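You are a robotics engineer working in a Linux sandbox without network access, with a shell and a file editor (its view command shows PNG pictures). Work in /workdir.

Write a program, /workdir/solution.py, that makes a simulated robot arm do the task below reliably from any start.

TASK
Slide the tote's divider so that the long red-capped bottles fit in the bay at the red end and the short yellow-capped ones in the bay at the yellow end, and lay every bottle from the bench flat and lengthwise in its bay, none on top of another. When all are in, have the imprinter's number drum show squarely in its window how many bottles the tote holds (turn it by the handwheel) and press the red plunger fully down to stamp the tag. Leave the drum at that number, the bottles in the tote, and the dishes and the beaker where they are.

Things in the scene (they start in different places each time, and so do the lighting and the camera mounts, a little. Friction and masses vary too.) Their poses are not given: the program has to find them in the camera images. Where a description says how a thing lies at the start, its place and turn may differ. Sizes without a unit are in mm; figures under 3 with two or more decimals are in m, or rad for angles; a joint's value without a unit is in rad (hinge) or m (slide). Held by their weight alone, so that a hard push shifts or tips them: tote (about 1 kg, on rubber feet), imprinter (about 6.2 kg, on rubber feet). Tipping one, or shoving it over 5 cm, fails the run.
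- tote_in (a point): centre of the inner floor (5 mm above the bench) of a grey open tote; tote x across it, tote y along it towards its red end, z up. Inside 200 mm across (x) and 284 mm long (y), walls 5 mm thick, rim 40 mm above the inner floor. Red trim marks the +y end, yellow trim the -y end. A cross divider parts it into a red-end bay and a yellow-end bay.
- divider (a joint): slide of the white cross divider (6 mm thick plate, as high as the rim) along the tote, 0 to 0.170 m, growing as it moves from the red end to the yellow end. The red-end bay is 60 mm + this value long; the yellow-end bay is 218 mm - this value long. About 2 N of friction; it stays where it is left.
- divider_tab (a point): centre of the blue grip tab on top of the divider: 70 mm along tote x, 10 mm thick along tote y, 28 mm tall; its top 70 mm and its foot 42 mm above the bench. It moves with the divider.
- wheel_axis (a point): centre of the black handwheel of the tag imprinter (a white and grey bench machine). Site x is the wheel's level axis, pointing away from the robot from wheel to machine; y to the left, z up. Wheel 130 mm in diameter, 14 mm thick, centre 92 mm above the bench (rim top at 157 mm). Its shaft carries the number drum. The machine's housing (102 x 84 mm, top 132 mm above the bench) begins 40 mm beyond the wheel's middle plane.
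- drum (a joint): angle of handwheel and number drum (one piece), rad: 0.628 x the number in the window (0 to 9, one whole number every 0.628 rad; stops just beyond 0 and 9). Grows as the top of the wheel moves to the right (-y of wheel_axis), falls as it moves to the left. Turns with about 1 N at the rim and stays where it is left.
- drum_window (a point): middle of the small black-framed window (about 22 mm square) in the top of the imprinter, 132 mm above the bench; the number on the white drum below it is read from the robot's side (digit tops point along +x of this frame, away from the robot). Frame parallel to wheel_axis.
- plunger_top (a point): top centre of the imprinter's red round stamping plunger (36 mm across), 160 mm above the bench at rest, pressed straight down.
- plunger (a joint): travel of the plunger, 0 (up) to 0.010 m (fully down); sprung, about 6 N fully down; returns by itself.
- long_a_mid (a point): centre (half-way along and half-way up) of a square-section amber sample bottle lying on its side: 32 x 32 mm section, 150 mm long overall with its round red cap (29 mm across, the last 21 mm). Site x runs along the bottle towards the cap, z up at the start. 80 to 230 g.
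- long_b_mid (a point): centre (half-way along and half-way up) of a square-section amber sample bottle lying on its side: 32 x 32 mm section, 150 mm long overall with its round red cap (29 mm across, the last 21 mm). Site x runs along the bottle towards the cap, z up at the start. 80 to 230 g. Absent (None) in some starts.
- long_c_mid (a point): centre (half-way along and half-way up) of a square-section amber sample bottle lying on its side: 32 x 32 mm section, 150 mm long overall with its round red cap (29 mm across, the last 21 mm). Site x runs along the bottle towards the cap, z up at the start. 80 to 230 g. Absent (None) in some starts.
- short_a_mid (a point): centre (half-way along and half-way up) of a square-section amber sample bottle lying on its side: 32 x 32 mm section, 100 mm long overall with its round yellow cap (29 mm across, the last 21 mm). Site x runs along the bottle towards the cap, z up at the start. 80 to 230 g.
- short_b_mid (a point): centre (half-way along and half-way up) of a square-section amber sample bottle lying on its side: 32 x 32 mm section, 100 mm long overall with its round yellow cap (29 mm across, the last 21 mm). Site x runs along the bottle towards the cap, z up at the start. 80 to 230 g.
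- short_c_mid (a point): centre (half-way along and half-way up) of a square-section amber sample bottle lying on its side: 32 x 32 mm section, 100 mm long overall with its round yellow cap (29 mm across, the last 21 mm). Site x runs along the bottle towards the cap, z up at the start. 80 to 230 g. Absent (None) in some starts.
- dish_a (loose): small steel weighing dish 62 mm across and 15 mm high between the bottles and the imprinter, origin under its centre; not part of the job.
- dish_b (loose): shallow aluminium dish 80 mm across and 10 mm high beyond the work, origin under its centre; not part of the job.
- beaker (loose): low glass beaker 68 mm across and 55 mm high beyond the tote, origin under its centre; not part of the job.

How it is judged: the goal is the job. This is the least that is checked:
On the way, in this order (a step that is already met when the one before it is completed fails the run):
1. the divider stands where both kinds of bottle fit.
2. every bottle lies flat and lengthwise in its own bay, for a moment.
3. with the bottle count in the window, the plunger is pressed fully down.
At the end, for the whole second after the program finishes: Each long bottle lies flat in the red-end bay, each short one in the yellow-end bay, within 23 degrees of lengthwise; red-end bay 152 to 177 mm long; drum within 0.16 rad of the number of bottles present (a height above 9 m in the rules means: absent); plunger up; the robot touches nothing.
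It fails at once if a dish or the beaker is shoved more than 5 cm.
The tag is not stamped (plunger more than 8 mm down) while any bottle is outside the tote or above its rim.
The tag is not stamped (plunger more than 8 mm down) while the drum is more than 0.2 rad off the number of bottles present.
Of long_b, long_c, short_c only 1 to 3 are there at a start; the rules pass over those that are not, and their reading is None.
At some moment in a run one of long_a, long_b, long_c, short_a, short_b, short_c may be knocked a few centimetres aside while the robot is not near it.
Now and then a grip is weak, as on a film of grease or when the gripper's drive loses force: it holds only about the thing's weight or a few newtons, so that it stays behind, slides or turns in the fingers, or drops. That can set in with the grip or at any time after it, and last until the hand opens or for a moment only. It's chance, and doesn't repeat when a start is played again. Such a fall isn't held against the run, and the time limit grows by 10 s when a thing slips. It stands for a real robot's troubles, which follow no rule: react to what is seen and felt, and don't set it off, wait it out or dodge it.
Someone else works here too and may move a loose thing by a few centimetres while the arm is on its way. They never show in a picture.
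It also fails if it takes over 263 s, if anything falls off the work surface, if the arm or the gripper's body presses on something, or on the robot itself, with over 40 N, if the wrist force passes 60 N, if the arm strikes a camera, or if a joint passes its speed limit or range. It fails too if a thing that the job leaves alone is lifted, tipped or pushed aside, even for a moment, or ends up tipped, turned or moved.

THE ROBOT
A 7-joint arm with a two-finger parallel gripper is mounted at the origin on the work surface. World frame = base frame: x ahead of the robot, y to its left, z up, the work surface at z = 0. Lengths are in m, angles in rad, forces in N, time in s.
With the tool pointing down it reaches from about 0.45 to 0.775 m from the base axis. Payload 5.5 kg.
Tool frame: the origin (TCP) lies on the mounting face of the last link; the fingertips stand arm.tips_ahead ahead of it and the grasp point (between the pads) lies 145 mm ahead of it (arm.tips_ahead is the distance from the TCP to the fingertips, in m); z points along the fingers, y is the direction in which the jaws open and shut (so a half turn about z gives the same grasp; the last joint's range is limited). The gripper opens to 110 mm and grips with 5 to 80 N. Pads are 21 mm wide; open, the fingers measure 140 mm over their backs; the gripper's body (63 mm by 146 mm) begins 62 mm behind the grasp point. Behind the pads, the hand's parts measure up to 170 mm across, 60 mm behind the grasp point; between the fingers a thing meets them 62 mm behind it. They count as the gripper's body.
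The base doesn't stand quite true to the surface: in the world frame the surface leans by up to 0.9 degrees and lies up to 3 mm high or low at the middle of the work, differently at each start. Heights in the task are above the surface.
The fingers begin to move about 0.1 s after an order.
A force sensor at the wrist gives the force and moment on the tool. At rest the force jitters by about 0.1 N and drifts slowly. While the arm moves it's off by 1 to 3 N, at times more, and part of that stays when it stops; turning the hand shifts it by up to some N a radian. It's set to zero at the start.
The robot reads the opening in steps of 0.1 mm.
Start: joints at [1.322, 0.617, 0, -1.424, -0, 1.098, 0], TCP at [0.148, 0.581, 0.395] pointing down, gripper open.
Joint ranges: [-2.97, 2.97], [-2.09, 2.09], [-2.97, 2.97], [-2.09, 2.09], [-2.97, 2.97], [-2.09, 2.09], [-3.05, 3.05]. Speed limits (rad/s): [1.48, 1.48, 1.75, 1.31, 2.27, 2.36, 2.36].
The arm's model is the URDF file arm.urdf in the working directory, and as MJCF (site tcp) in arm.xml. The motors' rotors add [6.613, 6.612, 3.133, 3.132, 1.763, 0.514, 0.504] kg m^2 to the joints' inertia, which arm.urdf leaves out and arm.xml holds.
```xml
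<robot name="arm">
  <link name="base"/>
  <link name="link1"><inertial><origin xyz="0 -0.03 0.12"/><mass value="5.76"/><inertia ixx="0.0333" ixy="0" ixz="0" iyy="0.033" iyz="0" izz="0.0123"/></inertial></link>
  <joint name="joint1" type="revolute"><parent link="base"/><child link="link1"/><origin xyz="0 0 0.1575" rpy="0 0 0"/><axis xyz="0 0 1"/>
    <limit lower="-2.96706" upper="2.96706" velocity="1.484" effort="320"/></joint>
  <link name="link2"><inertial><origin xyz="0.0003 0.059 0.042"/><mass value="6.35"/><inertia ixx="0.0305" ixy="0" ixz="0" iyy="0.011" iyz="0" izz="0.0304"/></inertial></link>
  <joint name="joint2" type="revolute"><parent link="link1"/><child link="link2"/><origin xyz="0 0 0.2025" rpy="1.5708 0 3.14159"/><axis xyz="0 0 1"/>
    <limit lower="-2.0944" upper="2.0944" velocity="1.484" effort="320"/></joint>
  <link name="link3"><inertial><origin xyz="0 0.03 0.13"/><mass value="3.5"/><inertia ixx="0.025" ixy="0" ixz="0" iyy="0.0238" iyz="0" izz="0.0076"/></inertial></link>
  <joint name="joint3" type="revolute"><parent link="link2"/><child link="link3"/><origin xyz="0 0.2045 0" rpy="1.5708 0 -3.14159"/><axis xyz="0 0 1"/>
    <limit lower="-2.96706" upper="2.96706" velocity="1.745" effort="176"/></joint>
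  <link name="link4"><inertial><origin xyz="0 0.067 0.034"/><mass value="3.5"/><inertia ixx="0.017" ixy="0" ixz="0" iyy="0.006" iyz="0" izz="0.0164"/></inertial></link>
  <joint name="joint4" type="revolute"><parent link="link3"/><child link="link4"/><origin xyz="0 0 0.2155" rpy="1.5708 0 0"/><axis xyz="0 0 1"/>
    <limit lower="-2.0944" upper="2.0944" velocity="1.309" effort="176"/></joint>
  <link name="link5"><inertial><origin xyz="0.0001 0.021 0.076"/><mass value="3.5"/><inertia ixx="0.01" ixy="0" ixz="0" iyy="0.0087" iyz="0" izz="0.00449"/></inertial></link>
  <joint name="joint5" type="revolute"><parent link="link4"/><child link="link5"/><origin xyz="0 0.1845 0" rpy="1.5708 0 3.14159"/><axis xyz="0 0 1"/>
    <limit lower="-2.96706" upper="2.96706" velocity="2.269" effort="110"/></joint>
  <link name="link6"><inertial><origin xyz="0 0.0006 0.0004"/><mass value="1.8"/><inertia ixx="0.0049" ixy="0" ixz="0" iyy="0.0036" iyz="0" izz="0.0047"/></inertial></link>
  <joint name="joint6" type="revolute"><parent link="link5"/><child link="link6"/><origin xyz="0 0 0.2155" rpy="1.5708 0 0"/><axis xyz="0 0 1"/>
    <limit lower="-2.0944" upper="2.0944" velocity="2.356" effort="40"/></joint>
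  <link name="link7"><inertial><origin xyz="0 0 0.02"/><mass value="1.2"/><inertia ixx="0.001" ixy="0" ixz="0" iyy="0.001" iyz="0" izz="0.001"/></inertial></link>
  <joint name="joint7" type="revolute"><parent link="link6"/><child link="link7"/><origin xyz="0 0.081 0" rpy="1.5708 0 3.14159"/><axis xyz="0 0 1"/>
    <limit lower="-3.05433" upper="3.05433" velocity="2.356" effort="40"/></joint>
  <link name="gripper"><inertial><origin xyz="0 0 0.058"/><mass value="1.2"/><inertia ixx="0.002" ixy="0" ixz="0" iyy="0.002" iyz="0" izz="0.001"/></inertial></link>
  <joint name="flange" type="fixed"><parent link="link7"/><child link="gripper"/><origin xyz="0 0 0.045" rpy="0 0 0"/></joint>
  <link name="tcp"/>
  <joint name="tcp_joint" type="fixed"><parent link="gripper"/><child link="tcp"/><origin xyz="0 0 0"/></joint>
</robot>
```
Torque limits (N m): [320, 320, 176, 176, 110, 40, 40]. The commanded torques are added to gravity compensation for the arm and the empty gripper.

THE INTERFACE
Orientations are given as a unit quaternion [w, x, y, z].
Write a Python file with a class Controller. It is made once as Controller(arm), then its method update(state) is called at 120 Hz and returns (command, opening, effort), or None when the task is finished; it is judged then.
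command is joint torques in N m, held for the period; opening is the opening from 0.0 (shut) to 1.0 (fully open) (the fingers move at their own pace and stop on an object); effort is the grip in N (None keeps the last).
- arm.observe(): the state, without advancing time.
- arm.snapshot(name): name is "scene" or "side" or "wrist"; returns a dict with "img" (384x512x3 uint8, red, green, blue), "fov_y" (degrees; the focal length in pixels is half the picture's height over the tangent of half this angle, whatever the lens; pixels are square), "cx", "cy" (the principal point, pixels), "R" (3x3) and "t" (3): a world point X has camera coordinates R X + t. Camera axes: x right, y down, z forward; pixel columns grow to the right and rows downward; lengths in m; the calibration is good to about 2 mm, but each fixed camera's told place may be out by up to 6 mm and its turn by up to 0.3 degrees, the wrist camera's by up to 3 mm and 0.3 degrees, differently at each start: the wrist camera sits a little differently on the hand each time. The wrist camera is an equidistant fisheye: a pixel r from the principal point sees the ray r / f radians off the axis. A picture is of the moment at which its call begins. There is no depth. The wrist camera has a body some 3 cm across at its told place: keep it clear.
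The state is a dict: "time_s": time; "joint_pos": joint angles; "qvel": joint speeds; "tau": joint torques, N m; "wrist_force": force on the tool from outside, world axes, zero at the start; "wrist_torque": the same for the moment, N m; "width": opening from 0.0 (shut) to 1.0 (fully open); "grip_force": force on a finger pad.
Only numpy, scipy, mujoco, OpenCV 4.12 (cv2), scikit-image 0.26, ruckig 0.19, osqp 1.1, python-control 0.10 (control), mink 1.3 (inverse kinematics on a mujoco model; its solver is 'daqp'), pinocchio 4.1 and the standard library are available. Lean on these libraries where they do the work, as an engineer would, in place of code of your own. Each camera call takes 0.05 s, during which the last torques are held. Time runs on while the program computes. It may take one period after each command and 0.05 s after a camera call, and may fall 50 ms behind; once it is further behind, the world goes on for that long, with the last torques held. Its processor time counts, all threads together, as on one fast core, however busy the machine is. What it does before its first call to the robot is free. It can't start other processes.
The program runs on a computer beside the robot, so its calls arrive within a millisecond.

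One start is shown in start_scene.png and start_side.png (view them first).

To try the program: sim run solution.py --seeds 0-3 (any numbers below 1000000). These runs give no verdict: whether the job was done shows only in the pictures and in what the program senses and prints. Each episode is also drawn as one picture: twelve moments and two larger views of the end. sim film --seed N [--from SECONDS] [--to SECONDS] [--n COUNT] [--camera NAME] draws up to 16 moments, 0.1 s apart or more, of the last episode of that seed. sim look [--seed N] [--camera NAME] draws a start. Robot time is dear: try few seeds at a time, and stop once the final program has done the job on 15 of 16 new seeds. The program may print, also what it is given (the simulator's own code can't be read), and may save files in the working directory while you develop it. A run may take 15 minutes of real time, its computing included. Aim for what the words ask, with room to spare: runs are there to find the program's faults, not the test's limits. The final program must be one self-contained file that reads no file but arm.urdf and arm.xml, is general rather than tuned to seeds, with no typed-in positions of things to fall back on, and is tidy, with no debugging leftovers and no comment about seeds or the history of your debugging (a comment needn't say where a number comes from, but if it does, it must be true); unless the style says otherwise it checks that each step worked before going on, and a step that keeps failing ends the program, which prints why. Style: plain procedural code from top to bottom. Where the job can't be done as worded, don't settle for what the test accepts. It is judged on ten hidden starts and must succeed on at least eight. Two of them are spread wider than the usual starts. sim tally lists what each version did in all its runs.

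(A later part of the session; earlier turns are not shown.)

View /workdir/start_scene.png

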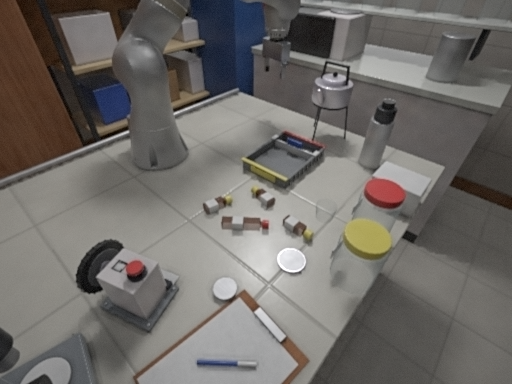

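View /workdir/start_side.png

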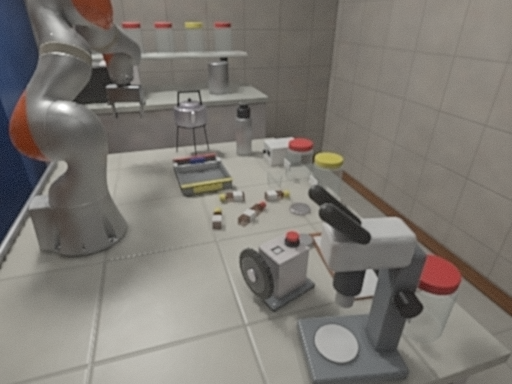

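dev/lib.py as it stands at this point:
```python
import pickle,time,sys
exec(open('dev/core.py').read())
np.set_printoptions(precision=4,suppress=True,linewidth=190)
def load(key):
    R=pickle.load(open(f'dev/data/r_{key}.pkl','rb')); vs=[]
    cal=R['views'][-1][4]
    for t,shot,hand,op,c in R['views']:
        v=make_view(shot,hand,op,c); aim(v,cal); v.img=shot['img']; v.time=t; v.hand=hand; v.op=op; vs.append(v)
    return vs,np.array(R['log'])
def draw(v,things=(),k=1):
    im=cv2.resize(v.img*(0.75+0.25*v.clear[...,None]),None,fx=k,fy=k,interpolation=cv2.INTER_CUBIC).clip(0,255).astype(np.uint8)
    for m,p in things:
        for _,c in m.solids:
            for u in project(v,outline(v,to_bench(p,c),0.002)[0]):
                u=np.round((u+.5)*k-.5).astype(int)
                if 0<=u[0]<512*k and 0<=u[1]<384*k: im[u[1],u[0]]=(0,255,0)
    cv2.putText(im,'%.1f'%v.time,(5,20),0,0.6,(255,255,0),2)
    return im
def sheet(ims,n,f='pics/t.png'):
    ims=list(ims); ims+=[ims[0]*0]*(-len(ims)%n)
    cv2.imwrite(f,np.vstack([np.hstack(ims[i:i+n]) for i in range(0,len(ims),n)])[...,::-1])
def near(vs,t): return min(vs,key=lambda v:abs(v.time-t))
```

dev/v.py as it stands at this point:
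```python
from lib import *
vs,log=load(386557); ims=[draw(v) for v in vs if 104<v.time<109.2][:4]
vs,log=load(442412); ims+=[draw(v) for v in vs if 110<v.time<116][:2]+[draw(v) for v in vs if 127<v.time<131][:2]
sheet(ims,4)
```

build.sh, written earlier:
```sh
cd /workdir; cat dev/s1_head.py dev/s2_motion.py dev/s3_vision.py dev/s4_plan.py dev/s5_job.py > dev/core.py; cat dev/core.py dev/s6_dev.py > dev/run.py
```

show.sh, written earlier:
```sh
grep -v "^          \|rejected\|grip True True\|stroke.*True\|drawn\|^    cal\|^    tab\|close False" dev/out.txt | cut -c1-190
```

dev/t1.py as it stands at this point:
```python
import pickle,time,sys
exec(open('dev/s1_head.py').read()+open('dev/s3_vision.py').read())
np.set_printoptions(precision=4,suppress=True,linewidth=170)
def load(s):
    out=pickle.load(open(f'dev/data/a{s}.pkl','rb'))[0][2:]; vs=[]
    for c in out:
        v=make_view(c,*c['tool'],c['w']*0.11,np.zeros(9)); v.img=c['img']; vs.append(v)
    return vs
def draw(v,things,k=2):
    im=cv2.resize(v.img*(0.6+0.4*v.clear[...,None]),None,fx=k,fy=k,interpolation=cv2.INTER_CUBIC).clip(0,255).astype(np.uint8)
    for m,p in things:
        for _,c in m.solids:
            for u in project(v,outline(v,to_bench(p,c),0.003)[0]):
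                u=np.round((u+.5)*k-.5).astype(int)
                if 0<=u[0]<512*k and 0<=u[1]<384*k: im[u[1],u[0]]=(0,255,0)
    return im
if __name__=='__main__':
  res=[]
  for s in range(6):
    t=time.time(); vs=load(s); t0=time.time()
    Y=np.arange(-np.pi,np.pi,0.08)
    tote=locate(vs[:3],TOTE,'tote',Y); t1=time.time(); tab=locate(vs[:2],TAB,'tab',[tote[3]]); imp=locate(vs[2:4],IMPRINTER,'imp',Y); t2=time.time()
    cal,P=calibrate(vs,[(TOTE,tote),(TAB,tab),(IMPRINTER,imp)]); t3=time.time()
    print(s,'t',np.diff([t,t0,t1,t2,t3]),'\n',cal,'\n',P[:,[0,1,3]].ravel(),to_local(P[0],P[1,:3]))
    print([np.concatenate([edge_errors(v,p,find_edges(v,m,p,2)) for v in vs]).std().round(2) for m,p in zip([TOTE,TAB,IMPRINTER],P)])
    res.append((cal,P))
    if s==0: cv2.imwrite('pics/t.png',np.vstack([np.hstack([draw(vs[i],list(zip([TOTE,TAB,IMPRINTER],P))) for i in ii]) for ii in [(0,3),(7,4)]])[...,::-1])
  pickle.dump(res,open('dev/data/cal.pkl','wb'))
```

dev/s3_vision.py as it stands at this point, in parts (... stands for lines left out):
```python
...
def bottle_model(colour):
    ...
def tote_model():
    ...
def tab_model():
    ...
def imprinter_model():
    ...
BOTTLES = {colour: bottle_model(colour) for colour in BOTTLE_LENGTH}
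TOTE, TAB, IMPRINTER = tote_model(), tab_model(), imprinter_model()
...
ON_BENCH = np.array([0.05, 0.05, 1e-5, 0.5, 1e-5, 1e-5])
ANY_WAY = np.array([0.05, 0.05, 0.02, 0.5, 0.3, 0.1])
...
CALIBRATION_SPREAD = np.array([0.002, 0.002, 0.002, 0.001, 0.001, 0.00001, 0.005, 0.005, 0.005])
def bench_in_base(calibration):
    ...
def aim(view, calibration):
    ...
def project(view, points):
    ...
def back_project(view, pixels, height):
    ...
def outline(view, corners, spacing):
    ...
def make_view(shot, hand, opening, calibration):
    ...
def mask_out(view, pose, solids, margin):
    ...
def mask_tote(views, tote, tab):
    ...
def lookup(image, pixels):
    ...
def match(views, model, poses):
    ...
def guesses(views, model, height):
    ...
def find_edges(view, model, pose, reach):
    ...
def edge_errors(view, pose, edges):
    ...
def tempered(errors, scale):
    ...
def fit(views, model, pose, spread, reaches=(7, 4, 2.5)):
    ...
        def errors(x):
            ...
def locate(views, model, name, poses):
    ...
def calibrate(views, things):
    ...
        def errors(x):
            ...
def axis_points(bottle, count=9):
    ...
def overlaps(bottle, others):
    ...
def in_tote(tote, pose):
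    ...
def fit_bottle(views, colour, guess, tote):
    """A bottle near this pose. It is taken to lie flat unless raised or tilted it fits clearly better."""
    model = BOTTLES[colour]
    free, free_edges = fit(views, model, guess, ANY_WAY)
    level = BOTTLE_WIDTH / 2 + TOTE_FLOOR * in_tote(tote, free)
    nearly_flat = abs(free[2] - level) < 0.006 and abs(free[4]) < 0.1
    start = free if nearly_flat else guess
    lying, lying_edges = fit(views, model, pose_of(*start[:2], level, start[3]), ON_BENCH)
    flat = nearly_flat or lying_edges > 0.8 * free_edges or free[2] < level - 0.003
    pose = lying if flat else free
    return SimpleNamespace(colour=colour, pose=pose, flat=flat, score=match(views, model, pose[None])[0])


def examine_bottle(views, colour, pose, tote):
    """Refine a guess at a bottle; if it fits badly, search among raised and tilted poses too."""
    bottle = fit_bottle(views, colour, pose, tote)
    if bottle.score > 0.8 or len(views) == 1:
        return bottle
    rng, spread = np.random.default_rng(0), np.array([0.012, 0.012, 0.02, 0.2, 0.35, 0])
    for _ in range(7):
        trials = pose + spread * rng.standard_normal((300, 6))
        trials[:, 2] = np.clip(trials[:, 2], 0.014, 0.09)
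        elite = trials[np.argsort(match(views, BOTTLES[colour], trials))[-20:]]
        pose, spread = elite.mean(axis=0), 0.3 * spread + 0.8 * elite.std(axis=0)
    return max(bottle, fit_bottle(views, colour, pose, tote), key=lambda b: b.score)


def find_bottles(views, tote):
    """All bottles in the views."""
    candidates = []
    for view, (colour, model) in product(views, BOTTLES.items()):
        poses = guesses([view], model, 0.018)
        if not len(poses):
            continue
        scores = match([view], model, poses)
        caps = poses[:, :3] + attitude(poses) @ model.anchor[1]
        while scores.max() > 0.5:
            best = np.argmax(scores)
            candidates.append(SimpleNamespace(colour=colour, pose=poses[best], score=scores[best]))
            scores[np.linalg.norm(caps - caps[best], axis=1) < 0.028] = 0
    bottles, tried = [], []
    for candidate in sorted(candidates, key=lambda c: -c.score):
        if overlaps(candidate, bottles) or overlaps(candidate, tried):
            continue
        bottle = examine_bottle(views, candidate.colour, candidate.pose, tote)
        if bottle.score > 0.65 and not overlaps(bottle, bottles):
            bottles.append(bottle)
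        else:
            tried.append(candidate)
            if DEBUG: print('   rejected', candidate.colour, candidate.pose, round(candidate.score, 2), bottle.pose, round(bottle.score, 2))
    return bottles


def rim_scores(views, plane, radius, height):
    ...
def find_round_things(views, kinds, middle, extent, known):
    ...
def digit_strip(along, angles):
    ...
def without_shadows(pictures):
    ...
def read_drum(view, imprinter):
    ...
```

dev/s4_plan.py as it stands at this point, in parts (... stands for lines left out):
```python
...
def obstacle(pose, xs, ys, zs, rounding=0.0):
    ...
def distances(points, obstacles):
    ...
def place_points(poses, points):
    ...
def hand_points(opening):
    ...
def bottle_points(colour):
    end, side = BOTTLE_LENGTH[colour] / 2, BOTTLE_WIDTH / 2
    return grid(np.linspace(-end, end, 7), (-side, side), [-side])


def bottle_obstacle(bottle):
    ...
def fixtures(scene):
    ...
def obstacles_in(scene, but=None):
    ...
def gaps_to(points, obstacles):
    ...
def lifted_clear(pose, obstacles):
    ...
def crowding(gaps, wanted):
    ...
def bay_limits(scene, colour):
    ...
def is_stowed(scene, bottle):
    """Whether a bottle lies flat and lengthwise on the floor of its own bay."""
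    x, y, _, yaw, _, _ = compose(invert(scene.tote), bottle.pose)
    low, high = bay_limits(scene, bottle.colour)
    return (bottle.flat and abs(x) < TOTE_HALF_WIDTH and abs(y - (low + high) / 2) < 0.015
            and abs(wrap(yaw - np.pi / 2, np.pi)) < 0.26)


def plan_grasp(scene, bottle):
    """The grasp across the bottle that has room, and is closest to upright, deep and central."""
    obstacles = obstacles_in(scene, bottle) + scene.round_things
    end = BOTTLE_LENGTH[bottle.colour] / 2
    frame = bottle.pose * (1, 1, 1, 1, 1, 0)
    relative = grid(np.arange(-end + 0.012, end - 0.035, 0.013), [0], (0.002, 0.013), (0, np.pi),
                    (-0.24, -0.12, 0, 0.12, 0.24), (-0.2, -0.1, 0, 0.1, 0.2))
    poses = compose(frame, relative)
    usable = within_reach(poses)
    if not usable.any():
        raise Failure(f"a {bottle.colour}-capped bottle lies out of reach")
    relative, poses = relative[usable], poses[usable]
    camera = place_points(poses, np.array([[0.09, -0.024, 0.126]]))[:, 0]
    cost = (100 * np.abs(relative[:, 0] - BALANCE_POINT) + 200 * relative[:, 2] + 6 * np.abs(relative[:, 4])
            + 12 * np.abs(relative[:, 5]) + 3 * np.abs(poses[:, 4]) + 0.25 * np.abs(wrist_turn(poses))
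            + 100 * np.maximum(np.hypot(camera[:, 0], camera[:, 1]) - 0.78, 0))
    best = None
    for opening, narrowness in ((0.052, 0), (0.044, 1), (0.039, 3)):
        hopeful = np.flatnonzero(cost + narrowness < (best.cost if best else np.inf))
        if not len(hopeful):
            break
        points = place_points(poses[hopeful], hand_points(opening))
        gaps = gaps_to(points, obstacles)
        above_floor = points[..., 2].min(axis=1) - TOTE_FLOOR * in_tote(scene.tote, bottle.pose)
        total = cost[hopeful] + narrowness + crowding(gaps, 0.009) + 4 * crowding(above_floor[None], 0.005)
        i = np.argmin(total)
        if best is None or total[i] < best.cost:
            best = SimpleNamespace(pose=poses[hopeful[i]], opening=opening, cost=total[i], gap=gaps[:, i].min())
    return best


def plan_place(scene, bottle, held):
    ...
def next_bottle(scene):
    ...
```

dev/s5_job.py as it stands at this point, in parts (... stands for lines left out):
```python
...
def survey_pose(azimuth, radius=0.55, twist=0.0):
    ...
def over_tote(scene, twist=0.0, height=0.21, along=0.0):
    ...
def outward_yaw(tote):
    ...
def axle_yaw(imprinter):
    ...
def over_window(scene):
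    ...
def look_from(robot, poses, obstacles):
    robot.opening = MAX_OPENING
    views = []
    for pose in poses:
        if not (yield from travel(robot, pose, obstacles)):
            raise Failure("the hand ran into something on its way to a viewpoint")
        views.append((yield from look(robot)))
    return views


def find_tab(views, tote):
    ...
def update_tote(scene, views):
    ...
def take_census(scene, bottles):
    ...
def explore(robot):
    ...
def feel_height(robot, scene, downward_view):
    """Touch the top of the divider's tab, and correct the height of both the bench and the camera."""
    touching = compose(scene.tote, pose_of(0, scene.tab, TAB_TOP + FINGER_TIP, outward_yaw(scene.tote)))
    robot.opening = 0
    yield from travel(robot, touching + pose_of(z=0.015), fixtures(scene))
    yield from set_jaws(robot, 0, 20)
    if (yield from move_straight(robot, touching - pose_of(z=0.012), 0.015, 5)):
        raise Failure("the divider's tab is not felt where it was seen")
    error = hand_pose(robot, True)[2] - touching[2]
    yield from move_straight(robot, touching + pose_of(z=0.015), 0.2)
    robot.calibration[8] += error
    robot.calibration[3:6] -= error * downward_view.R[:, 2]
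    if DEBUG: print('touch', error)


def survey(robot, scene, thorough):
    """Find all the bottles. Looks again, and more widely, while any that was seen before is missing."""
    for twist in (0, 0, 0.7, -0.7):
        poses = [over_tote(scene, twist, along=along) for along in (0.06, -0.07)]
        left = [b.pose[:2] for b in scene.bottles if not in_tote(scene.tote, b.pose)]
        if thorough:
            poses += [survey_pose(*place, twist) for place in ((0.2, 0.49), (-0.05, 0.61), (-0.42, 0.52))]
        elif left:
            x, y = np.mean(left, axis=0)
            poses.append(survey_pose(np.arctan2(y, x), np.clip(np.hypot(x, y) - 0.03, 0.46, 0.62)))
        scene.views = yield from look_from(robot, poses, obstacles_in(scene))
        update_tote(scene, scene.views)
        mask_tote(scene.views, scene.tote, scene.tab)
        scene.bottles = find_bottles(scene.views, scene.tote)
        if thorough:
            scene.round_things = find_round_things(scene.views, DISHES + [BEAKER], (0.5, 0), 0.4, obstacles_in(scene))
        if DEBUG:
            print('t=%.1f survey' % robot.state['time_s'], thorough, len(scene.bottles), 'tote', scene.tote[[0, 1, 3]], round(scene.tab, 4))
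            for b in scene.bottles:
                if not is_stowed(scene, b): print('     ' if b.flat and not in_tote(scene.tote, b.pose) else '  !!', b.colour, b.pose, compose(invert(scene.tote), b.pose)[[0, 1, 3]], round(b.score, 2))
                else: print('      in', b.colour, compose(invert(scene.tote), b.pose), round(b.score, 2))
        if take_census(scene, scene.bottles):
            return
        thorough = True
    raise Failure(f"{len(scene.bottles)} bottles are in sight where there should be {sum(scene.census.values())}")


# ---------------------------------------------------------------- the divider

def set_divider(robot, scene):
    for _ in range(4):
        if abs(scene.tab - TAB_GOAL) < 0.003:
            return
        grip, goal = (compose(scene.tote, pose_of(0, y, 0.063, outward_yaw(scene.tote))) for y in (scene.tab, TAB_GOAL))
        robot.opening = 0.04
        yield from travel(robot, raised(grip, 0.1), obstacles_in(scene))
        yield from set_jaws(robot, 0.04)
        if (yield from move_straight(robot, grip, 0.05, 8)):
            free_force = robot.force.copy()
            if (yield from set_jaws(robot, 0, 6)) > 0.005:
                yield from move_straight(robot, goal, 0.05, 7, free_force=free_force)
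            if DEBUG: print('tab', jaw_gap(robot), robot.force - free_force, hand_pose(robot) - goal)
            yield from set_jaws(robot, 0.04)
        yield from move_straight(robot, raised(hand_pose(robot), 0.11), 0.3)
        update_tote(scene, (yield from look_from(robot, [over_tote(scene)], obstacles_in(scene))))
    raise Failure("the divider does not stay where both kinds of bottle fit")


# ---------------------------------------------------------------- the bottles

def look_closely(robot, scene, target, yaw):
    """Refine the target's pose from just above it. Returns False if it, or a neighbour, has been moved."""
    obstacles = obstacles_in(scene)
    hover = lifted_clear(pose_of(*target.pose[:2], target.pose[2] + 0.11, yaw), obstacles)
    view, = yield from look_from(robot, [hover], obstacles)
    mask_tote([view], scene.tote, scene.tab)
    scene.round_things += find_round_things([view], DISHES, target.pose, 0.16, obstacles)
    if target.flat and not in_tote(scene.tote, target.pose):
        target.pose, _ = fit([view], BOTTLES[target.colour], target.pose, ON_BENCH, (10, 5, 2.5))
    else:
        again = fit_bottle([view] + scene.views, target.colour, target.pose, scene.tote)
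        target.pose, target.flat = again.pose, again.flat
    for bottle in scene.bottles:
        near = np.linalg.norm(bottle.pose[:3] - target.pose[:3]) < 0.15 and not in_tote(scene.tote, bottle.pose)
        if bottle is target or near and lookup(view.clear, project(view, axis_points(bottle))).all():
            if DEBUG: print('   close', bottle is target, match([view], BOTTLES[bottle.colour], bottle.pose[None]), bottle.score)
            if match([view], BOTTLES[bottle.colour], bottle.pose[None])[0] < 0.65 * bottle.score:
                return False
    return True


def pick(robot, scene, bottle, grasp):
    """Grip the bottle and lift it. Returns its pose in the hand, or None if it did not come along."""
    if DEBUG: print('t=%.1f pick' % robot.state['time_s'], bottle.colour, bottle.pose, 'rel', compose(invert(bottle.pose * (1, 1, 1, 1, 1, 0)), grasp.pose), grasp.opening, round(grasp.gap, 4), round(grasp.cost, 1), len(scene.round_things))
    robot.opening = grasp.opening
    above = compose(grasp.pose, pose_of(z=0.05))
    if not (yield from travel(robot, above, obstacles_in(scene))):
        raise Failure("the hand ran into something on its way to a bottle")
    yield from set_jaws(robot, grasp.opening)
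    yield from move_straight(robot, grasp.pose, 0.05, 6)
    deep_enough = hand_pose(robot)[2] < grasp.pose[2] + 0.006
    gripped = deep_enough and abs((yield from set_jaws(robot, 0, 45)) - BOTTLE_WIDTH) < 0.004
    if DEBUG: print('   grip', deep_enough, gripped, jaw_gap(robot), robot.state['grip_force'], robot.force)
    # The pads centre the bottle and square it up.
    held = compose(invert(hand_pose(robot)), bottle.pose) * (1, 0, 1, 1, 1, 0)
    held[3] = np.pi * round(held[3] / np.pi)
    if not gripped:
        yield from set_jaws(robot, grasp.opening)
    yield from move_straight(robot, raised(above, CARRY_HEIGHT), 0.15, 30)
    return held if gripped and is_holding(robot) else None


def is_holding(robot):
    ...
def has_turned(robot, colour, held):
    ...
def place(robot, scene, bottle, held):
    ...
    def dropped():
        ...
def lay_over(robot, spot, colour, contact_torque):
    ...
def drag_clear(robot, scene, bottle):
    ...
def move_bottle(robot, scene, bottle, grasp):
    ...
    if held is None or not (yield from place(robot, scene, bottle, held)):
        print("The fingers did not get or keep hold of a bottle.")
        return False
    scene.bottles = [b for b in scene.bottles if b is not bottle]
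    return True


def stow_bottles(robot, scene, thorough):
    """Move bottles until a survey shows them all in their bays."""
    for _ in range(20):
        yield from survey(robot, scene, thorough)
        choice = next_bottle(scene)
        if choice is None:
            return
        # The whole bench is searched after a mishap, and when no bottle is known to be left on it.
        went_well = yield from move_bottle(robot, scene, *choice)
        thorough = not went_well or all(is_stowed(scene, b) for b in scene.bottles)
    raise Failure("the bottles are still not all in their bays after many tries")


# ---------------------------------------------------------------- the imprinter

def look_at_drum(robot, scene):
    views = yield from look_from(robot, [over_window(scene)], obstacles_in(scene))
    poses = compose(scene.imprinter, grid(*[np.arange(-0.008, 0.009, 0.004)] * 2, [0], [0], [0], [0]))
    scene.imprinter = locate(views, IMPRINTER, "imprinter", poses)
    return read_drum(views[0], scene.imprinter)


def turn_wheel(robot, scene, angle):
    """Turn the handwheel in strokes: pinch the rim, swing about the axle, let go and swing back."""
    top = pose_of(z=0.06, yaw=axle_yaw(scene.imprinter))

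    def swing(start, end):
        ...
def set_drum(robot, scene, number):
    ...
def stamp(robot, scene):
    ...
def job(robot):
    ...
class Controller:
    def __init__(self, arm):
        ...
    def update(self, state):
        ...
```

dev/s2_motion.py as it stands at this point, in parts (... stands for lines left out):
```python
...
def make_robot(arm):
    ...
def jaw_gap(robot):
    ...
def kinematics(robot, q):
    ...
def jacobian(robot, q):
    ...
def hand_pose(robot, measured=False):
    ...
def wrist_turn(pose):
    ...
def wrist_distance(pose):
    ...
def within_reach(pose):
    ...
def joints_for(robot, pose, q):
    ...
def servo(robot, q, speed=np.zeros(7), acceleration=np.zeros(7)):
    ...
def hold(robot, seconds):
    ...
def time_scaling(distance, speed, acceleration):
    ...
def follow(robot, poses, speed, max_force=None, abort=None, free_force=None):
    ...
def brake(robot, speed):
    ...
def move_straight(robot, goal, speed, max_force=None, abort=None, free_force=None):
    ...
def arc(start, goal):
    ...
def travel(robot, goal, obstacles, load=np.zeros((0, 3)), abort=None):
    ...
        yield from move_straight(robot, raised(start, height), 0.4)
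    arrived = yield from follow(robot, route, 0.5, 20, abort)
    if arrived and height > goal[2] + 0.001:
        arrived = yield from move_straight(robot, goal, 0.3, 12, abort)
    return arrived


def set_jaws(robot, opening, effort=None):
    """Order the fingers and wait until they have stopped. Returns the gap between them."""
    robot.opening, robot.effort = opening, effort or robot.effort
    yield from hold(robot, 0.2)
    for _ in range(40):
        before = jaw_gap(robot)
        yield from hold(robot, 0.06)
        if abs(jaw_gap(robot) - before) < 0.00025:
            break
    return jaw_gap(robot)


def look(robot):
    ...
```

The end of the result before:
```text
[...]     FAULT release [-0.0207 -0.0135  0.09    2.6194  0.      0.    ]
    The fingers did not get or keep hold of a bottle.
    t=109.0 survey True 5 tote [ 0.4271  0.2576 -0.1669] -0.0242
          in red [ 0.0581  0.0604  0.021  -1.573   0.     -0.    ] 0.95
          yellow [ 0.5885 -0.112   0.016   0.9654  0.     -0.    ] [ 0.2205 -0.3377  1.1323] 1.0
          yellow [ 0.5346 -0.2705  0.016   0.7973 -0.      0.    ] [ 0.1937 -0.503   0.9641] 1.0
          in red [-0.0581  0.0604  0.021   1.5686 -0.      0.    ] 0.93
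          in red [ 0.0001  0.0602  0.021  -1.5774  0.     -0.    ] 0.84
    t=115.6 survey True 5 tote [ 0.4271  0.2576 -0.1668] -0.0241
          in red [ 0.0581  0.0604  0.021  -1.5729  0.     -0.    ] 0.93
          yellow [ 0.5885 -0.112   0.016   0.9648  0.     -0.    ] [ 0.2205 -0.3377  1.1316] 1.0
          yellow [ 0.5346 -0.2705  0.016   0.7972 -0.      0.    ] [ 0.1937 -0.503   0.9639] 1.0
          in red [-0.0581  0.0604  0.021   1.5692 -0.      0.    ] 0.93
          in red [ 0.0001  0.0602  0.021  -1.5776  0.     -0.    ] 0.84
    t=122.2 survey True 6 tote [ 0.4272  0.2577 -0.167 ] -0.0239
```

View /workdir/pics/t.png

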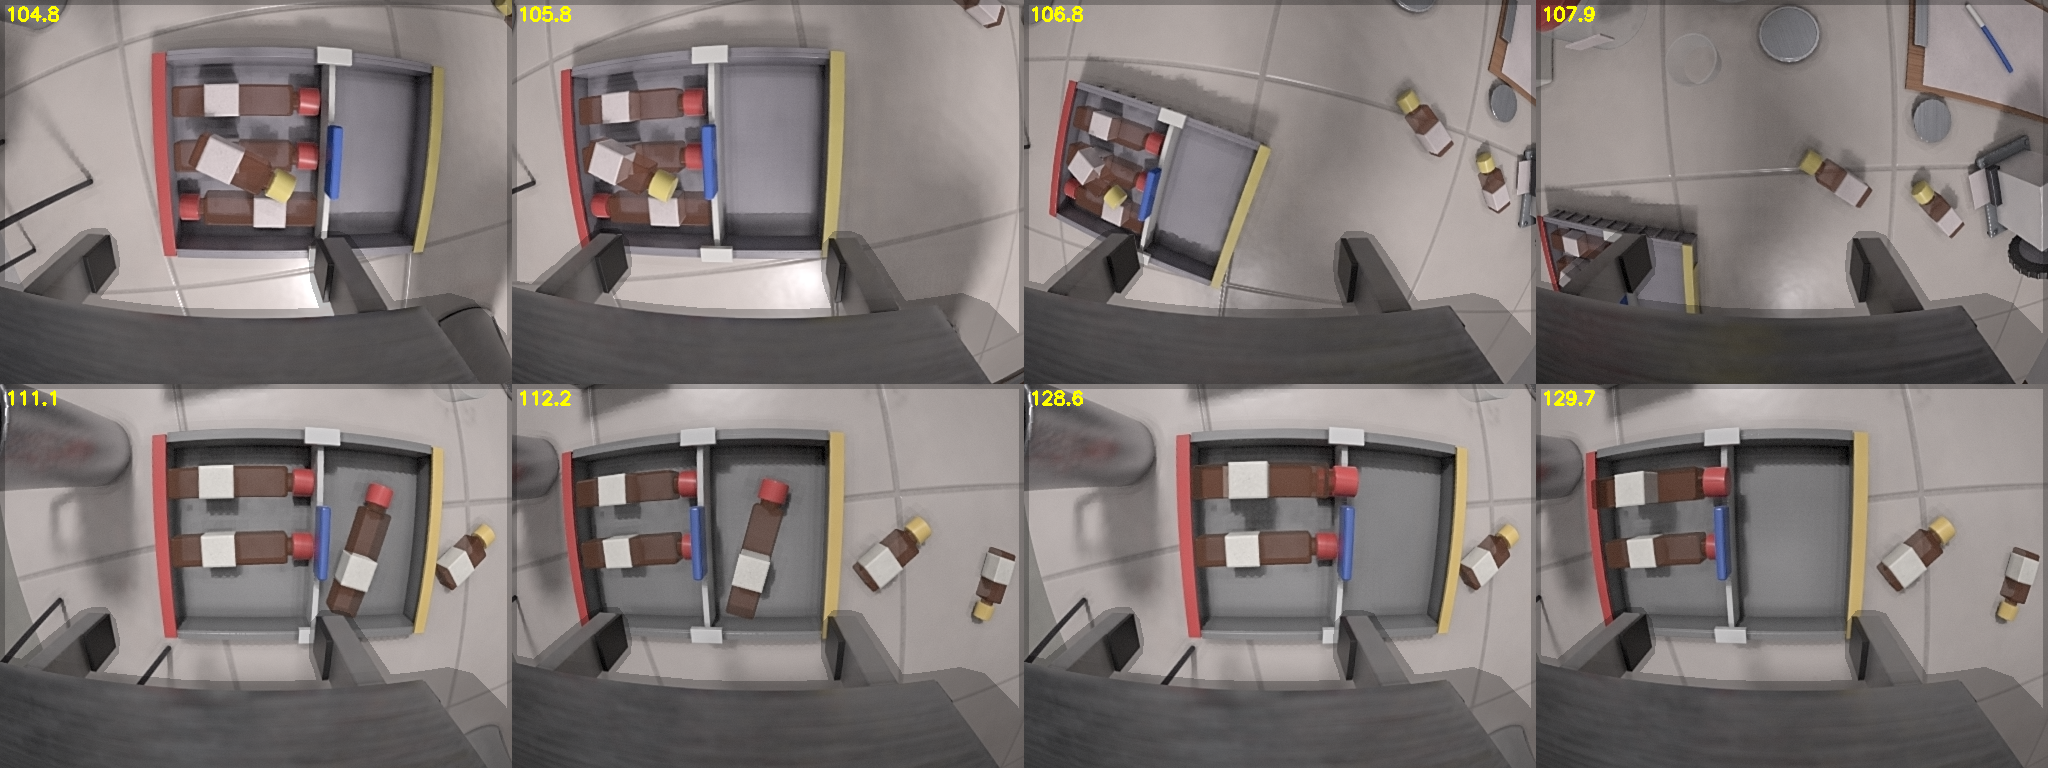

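```bash
cd /workdir; python - <<'E'
exec(open('dev/ed.py').read())
s=open('dev/s3_vision.py').read()
s=sub(s,'''    pose = lying if flat else free
    return SimpleNamespace(colour=colour, pose=pose, flat=flat, score=match(views, model, pose[None])[0])''','''    pose, edges = (lying, lying_edges) if flat else (free, free_edges)
    return SimpleNamespace(colour=colour, pose=pose, flat=flat, edges=edges, score=match(views, model, pose[None])[0])''')
s=sub(s,"if bottle.score > 0.8 or len(views) == 1:","if bottle.flat and bottle.score > 0.8:")
s=sub(s,"key=lambda b: b.score)\n","key=lambda b: b.score * b.edges)\n")
s=sub(s,"        if overlaps(candidate, bottles) or overlaps(candidate, tried):\n","        if overlaps(candidate, [b for b in bottles + tried if b.colour == candidate.colour]):\n")
s=sub(s,'''            bottles.append(bottle)
        else:
            tried.append(candidate)
            if DEBUG''','''            bottles.append(bottle)
        else:
            if DEBUG''')
s=sub(s,"        bottle = examine_bottle(views, candidate.colour","        tried.append(candidate)\n        bottle = examine_bottle(views, candidate.colour")
open('dev/s3_vision.py','w').write(s)

s=open('dev/s4_plan.py').read()
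s=sub(s,"    return grid(np.linspace(-end, end, 7), (-side, side), [-side])","    return grid(np.linspace(-end, end, 7), (-side, 0, side), (-side, 0))")
s=sub(s,'''(bottle.flat and abs(x) < TOTE_HALF_WIDTH and abs(y - (low + high) / 2) < 0.015
''','''(bottle.flat and abs(x) < TOTE_HALF_WIDTH and low + inset < y < high - inset
''')
s=sub(s,'''    return (bottle.flat and abs(x)''','''    inset = BOTTLE_LENGTH[bottle.colour] / 2 - 0.008
    return (bottle.flat and abs(x)''')
s=sub(s,'''        points = place_points(poses[hopeful], hand_points(opening))
''','''        # Nothing may be caught between the pads and the bottle either.
        closing = grid([0], np.outer((-1, 1), np.arange(0.0175, opening / 2, 0.004)).ravel(), [0])
        points = place_points(poses[hopeful], np.vstack([hand_points(opening), closing]))
''')
open('dev/s4_plan.py','w').write(s)

s=open('dev/s5_job.py').read()
s=sub(s,"again = fit_bottle([view] + scene.views","again = examine_bottle([view] + scene.views")
s=sub(s,"raised(above, CARRY_HEIGHT), 0.15, 30)","raised(grasp.pose + pose_of(z=0.05), CARRY_HEIGHT), 0.15, 30)")
s=sub(s,'''        if take_census(scene, scene.bottles):
            return
''','''        # A bottle that is not lying flat may well be hiding the missing one, and is dealt with first.
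        if take_census(scene, scene.bottles) or thorough and not all(b.flat for b in scene.bottles):
            return
''')
s=between(s,"def set_divider","# ---------------------------------------------------------------- the bottles",'''def divider_is_set(scene):
    return abs(scene.tab - TAB_GOAL) < 0.004


def slide_divider(robot, scene):
    """Pinch the tab lightly and slide it to its goal, giving way so that the tote is not lifted."""
    grip, goal = (compose(scene.tote, pose_of(0, y, 0.063, outward_yaw(scene.tote))) for y in (scene.tab, TAB_GOAL))
    robot.opening = 0.04
    yield from go_to(robot, raised(grip, 0.1), obstacles_in(scene))
    yield from set_jaws(robot, 0.04)
    if (yield from move_straight(robot, grip, 0.05, 8)):
        free_force = robot.force.copy()
        if 0.005 < (yield from set_jaws(robot, 0, 6)) < 0.015:
            yield from move_straight(robot, goal, 0.05, 7, free_force=free_force)
        yield from set_jaws(robot, 0.04)
    yield from move_straight(robot, raised(hand_pose(robot), CARRY_HEIGHT), 0.15)


def set_divider(robot, scene):
    for _ in range(4):
        yield from slide_divider(robot, scene)
        update_tote(scene, (yield from look_from(robot, [over_tote(scene, along=0.06)], obstacles_in(scene))))
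        if divider_is_set(scene):
            return
    raise Failure("the divider does not stay where both kinds of bottle fit")


''')
s=between(s,"def stow_bottles","# ---------------------------------------------------------------- the imprinter",'''def stow_bottles(robot, scene, thorough):
    """Move bottles until a survey shows them all in their bays, with the divider still in place."""
    just_slid = False
    for _ in range(16):
        yield from survey(robot, scene, thorough)
        choice = next_bottle(scene)
        # A bottle may be what blocks the divider, so tries at the two take turns.
        just_slid = not divider_is_set(scene) and not (just_slid and choice)
        if just_slid:
            print("The divider has been knocked out of place.")
            yield from slide_divider(robot, scene)
        elif choice:
            went_well = yield from move_bottle(robot, scene, *choice)
            # The whole bench is searched after a mishap, and when no bottle is known to be left on it.
            thorough = not went_well or all(is_stowed(scene, b) for b in scene.bottles)
        else:
            return
    raise Failure("the bottles and the divider are still not all in place after many tries")


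''')
s=sub(s,'''        if not (yield from travel(robot, pose, obstacles)):
            raise Failure("the hand ran into something on its way to a viewpoint")
''','''        yield from go_to(robot, pose, obstacles)
''')
s=sub(s,'''    if not (yield from travel(robot, above, obstacles_in(scene))):
        raise Failure("the hand ran into something on its way to a bottle")
''','''    yield from go_to(robot, above, obstacles_in(scene))
''')
s=s.replace("    yield from travel(robot,","    yield from go_to(robot,")
open('dev/s5_job.py','w').write(s)
s=open('dev/s2_motion.py').read()
s=sub(s,"def set_jaws(",'''def go_to(robot, goal, obstacles):
    if not (yield from travel(robot, goal, obstacles)):
        raise Failure(f"the hand ran into something on its way to {np.round(goal[:3], 2)}")


def set_jaws(''')
open('dev/s2_motion.py','w').write(s)
E
sh dev/build.sh; sim run dev/fault3.py --seeds 18,19,22 > dev/out.txt; sh dev/show.sh | grep -v "close True"
```

```text
seed 18: ran (50.98 s, 3.1 s of it while the program computed)
  peaks (forces smoothed over 0.04 s; joint_speed as a share of its limit): {'wrist_N': 16.32, 'joint_speed': 0.7}; upsets: ['long_c knocked at 7.5 s', 'long_a was moved 35 mm at 31.3 s']
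  printed:
    key 386557
    touch -0.001419272298446475
    t=28.4 survey True 6 tote [ 0.427   0.2577 -0.1668] -0.0244
    t=31.0 pick red [ 0.5498  0.0782  0.016   1.6999 -0.      0.    ] rel [-0.045  -0.      0.002  -3.1416  0.      0.    ] 0.052 0.0164 1.4 3
    FAULT slack -0.045
       t=35.9 in hand 17 14 [3.1 3.4] 45.0
       lay over 0.10428112351892352 1.5707963267948966 0.15356898122676568
    t=44.3 place [-0.058   0.0153  0.023  -1.5708 -0.      0.    ] dz 0.0 [-0.5626  0.6988  9.1474]
    Stopped: the divider's tab is not in the pictures.
seed 19: ran (218.72 s, 8.19 s of it while the program computed)
  peaks (forces smoothed over 0.04 s; joint_speed as a share of its limit): {'wrist_N': 14.44, 'joint_speed': 0.71}; upsets: ['short_c knocked at 11.9 s']
  printed:
    key 410292
    touch 0.0006026375377162357
       drum 7.94 0.92 0.79
       drum 3.18 0.91 0.77
       drum 3.01 0.91 0.77
       drum 3.01 0.92 0.77
       drum 2.03 0.93 0.59
       drum 2.03 0.93 0.58
       drum 1.04 0.85 0.55
       drum 1.04 0.86 0.55
       drum 0.02 0.93 0.74
       drum 0.56 0.8 0.7
       drum 1.95 0.93 0.6
    t=92.1 survey True 6 tote [ 0.568   0.3191 -0.1749] -0.0259
    t=94.6 pick red [ 0.4282  0.1286  0.016   5.8012 -0.     -0.    ] rel [-0.045  0.     0.002 -0.     0.    -0.   ] 0.052 0.0141 1.2 2
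    FAULT slack -0.045
       t=99.5 in hand 8 0 [7.6 8.1] 45.0
       lay over 0.10653006254176421 1.5707963267948966 -0.12193985993983808
    t=107.9 place [-0.058   0.1046  0.023  -1.5708  0.0001  0.    ] dz 0.0 [-1.5125  0.9388  9.2656]
    t=112.9 survey False 6 tote [ 0.5682  0.319  -0.175 ] -0.0352
    The divider has been knocked out of place.
    t=120.8 survey False 6 tote [ 0.5681  0.319  -0.1749] -0.0258
    t=122.3 pick red [ 0.5756  0.0272  0.016   0.7502 -0.     -0.    ] rel [-0.011  0.     0.002  0.     0.     0.   ] 0.052 0.0288 1.2 2
       t=125.6 in hand 40 40 [0.7 1.1] 45.0
    t=129.7 place [ 0.058   0.0706  0.0278 -1.5708 -0.      0.    ] dz 0.0048 [-0.1479 -0.3223 -0.9212]
    t=134.7 survey False 6 tote [ 0.5681  0.319  -0.1751] -0.0257
    t=136.7 pick red [ 0.5871 -0.1822  0.016   4.2167  0.      0.    ] rel [ 0.03   -0.      0.002   3.1416  0.      0.    ] 0.052 0.0337 1.3 3
    FAULT slack 0.03
    The fingers did not get or keep hold of a bottle.
    t=147.6 survey True 6 tote [ 0.5681  0.3191 -0.175 ] -0.0259
    t=150.2 pick red [ 0.5687 -0.2097  0.016   4.3697  0.      0.    ] rel [-0.011   0.      0.002   3.1416  0.      0.    ] 0.052 0.0392 1.4 3
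       t=153.5 in hand 31 31 [0.8 1. ] 45.0
    t=158.3 place [-0.      0.0485  0.0248 -1.5708 -0.      0.    ] dz 0.0018 [ 0.1727  0.0425 -0.8721]
    t=163.2 survey False 6 tote [ 0.568   0.3191 -0.1751] -0.0258
    t=164.8 pick yellow [0.6794 0.0406 0.016  4.0528 0.     0.    ] rel [-0.03   -0.      0.002   3.1416  0.      0.    ] 0.052 0.0228 1.2 3
    FAULT slack -0.03
       t=169.7 in hand 16 6 [6.8 9.8] 45.0
       lay over 0.014550674844114094 0.4422355590947914 0.0927675453922287
    t=176.6 place [-0.058  -0.1154  0.023  -1.5708 -0.      0.    ] dz -0.0 [0.7186 0.7806 9.4121]
    t=181.6 survey False 6 tote [ 0.5681  0.319  -0.1752] -0.0257
    t=183.3 pick yellow [ 0.547  -0.0873  0.016   0.7622 -0.     -0.    ] rel [ 0.001  0.     0.002 -0.     0.     0.   ] 0.052 0.0171 1.2 3
       t=186.5 in hand 11 10 [0.5 0.8] 45.0
    t=190.8 place [ 0.058  -0.0864  0.0244 -1.5708 -0.      0.    ] dz 0.0014 [ 0.1929  0.012  -0.8443]
    t=195.8 survey False 6 tote [ 0.5681  0.319  -0.1751] -0.0258
    t=197.5 pick yellow [ 0.4486 -0.0913  0.016   0.6555 -0.     -0.    ] rel [ 0.02   0.     0.002 -0.     0.     0.   ] 0.052 1.0 1.2 3
    FAULT slack 0.02
       t=202.4 in hand 0 0 0 45.0
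       lay over 0.01255156142736221 0.3781088589819329 0.0373882989424171
    t=209.2 place [-0.     -0.1054  0.023  -1.5708 -0.      0.    ] dz -0.0 [1.6753 0.1872 9.0621]
    t=216.0 survey True 6 tote [ 0.5681  0.319  -0.1749] -0.026
    Stopped: test over.
seed 22: ran (159.47 s, 4.42 s of it while the program computed)
  peaks (forces smoothed over 0.04 s; joint_speed as a share of its limit): {'wrist_N': 14.38, 'joint_speed': 0.7}
  printed:
    key 427553
    touch 0.0012642631266326088
       drum 7.34 0.91 0.53
       drum 3.11 0.9 0.75
       drum 3.01 0.89 0.76
       drum 3.01 0.89 0.76
       drum 2.01 0.9 0.61
       drum 2.01 0.89 0.6
       drum 1.04 0.85 0.53
       drum 1.04 0.85 0.54
       drum 0.02 0.88 0.72
       drum 0.56 0.8 0.74
       drum 1.97 0.89 0.62
    t=82.2 survey True 4 tote [0.5911 0.2605 0.0618] -0.0242
    t=84.3 pick red [ 0.428   0.0523  0.016   1.4597 -0.     -0.    ] rel [-0.045  0.     0.002  0.     0.    -0.   ] 0.052 0.0347 1.3 3
    FAULT slack -0.045
       t=89.2 in hand 11 1 [7.1 8.6] 45.0
       lay over 0.10353644012324112 1.5707963267948966 -0.13193303439450715
    t=98.7 place [-0.058   0.1054  0.023  -1.5708  0.     -0.    ] dz 0.0 [-1.7381  0.2308 11.1922]
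    t=103.7 survey False 4 tote [0.5908 0.2604 0.0621] -0.0391
    The divider has been knocked out of place.
    t=111.4 survey False 4 tote [0.5907 0.2604 0.0623] -0.0259
    t=113.1 pick red [ 0.4657 -0.1444  0.016   3.9583  0.      0.    ] rel [-0.011   0.      0.002   3.1416  0.      0.    ] 0.052 0.046 1.3 3
       t=116.4 in hand 36 36 [0.9 1.2] 45.0
    t=120.7 place [ 0.058   0.0486  0.0246 -1.5708  0.      0.    ] dz 0.0016 [ 0.2556 -0.0425 -1.2317]
    t=125.6 survey False 4 tote [0.5906 0.2604 0.0625] -0.0258
    t=127.2 pick yellow [ 0.6019 -0.0537  0.016   1.0453 -0.     -0.    ] rel [ 0.02   0.     0.002 -0.     0.     0.   ] 0.052 0.063 1.3 3
    FAULT slack 0.02
       t=132.1 in hand 15 10 [3.2 5.5] 45.0
       lay over 0.011079518641443277 0.3319299046619563 0.029124434686603553
    t=137.2 place [-0.058  -0.1032  0.0334 -1.5708  0.     -0.    ] dz 0.0104 [ 0.7328  0.2816 -0.6447]
    t=142.1 survey False 4 tote [0.5905 0.2604 0.0619] -0.0259
    t=143.4 pick yellow [ 0.5282 -0.2518  0.016   2.8245  0.      0.    ] rel [ 0.001  -0.      0.002  -3.1416  0.      0.    ] 0.052 0.043 1.0 3
       t=146.6 in hand 25 25 [0.8 1.2] 45.0
    t=150.4 place [ 0.058  -0.0844  0.0211 -1.5708  0.     -0.    ] dz -0.0019 [ 0.1494  0.2218 -0.5682]
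    t=157.0 survey True 4 tote [0.5911 0.2605 0.0617] -0.026
    Stopped: test over.
3 run
```

```bash
cd /workdir; cat > dev/v.py <<'E'
from lib import *
vs,log=load(386557); ims=[draw(v) for v in vs[-4:-1]]
sheet(ims,3)
for key in (410292,427553):
    vs,log=load(key); i=np.where(np.diff(log[:,0])>0.15)[0]
    print([(round(log[j+1,0]-log[j,0],2),np.abs(log[j+1,8:15]-log[j,8:15]).max().round(4)) for j in i])
E
python dev/v.py | sed 's/np.float64//g'
```

View /workdir/pics/t.png

```text
[((0.25), (0.0002)), ((1.91), (0.0018)), ((1.19), (0.0019)), ((0.58), (0.0005)), ((0.52), (0.0006)), ((0.63), (0.0008)), ((1.09), (0.0018)), ((0.47), (0.0007)), ((0.52), (0.0009)), ((0.55), (0.0006)), ((1.05), (0.0014))]
[((0.22), (0.0003)), ((1.39), (0.0016)), ((0.74), (0.0009)), ((0.43), (0.0006)), ((0.43), (0.0009)), ((0.41), (0.0004)), ((0.41), (0.0003)), ((0.79), (0.0011))]
```

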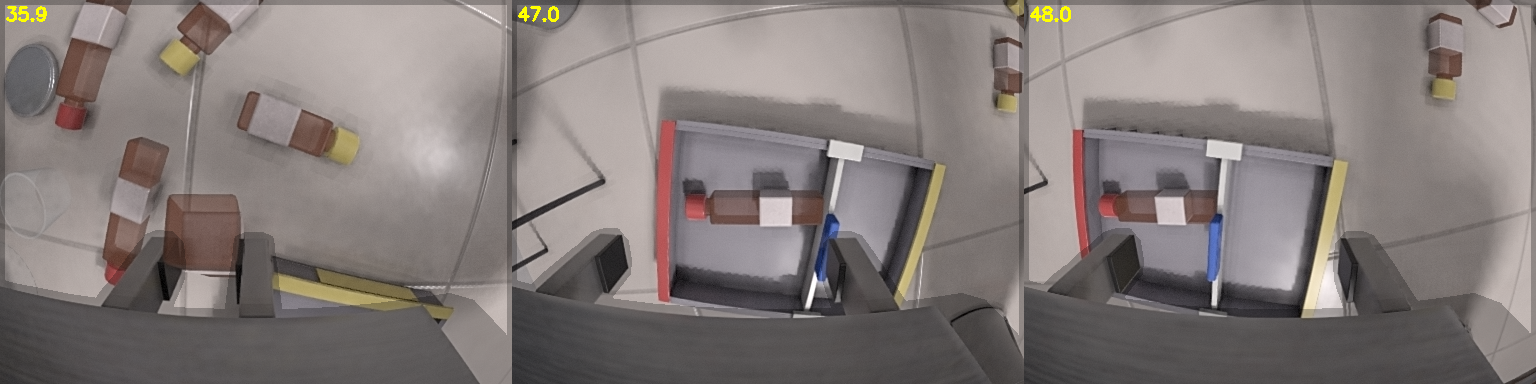

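```bash
cd /workdir; cat > dev/v.py <<'E'
from lib import *
from scipy.signal import lfilter
rb=make_robot(SimpleNamespace(observe=lambda:dict(joint_pos=np.zeros(7))))
R=pickle.load(open('dev/data/r_386557.pkl','rb')); log=np.array(R['log'])
m=(log[:,0]>35.9)&(log[:,0]<38.6)
for l in log[m][::10]: print(l[0].round(2),kinematics(rb,l[8:15])[0],l[15:18].round(1))
for key in (410292,427553,442412,469981):
    R=pickle.load(open(f'dev/data/r_{key}.pkl','rb')); log=np.array(R['log']); o=[]
    F=lfilter([.5],[1,-.5],log[:,15:18],axis=0)
    for t,_,hand,op,_ in R['views']:
        if abs(op-0.032)<0.003:
            i=np.searchsorted(log[:,0],t+0.1); z=np.array([kinematics(rb,l[8:15])[0][2] for l in log[i:i+500]])
            j=np.argmax(z<0.095) or 300; o.append(np.linalg.norm(F[i:i+j]-F[i],axis=1).max().round(1))
    print(key,np.array(o))
E
python dev/v.py
```

```text
35.94 [0.554  0.0336 0.1429] [ 1.  0. -2.]
36.02 [0.5535 0.0352 0.1427] [ 1.8 -2.6 -0.8]
36.11 [0.55   0.0451 0.1417] [ 2.1 -3.4 -0.8]
36.19 [0.5424 0.065  0.1397] [ 2.5 -2.3 -1.2]
36.28 [0.5296 0.0946 0.1368] [18.3 -2.6  0.7]
36.36 [0.5115 0.1299 0.133 ] [ 6.   0.1 -3.4]
36.44 [0.489  0.1648 0.129 ] [ 4.6 -1.5 13.8]
36.52 [0.4678 0.193  0.1258] [-3.4  4.5 14.6]
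36.61 [0.4573 0.2047 0.124 ] [-1.5  2.4 12.9]
36.69 [0.4567 0.2049 0.1237] [ 2.2 -2.1 10.4]
36.78 [0.4565 0.2051 0.1246] [ 1.2 -0.2 -1.9]
36.86 [0.4561 0.2049 0.1323] [ 1.2 -1.5 -3.7]
36.94 [0.4559 0.2049 0.1446] [ 0.7 -1.6 -2.4]
37.02 [0.4559 0.205  0.1571] [ 0.1 -0.8 -1.5]
37.11 [0.4559 0.2051 0.1681] [ 1.1 -0.4  3.3]
37.19 [0.4559 0.2051 0.1716] [ 1.  -0.5 -0.8]
37.28 [0.4559 0.2052 0.1717] [ 2.5 -1.6 -1.7]
37.36 [0.453  0.2085 0.1717] [ 2.7 -4.2 -1.9]
37.44 [0.4431 0.2195 0.1717] [ 4.7 -2.  -2.9]
37.52 [0.4257 0.2372 0.1715] [ 3.  -0.9 -1.1]
37.61 [0.4043 0.2564 0.1713] [-0.8  3.6 -0.1]
37.69 [0.3853 0.2717 0.1711] [-2.4  1.9 -2.1]
37.78 [0.374  0.28   0.1709] [-2.5  1.5 -1.6]
37.86 [0.3707 0.2823 0.1709] [-0.8  0.5 -1.9]
37.94 [0.3707 0.2824 0.1709] [ 0.8 -0.6 -1.2]
38.02 [0.3706 0.2824 0.1692] [ 1.  -0.1 -0.1]
38.11 [0.3707 0.2824 0.1647] [ 0.6 -0.3 -1.7]
38.19 [0.3707 0.2824 0.1597] [ 0.5  0.1 -2.5]
38.28 [0.3708 0.2824 0.1547] [ 1.8  0.2 -2. ]
38.36 [0.3708 0.2824 0.1497] [ 0.2 -1.  -1.3]
38.44 [0.3709 0.2824 0.1447] [ 0.7  0.2 -2. ]
38.52 [0.3709 0.2824 0.1397] [ 0.6 -0.8 -1.9]
410292 [5.1 3.3 4.1 5.6 3.6 5.5]
427553 [7.5 4.  3.2 4.8]
442412 [6.3 6.3 3.8 3. ]
469981 [3.3 2.2 3.4 4.1 4.7]
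```

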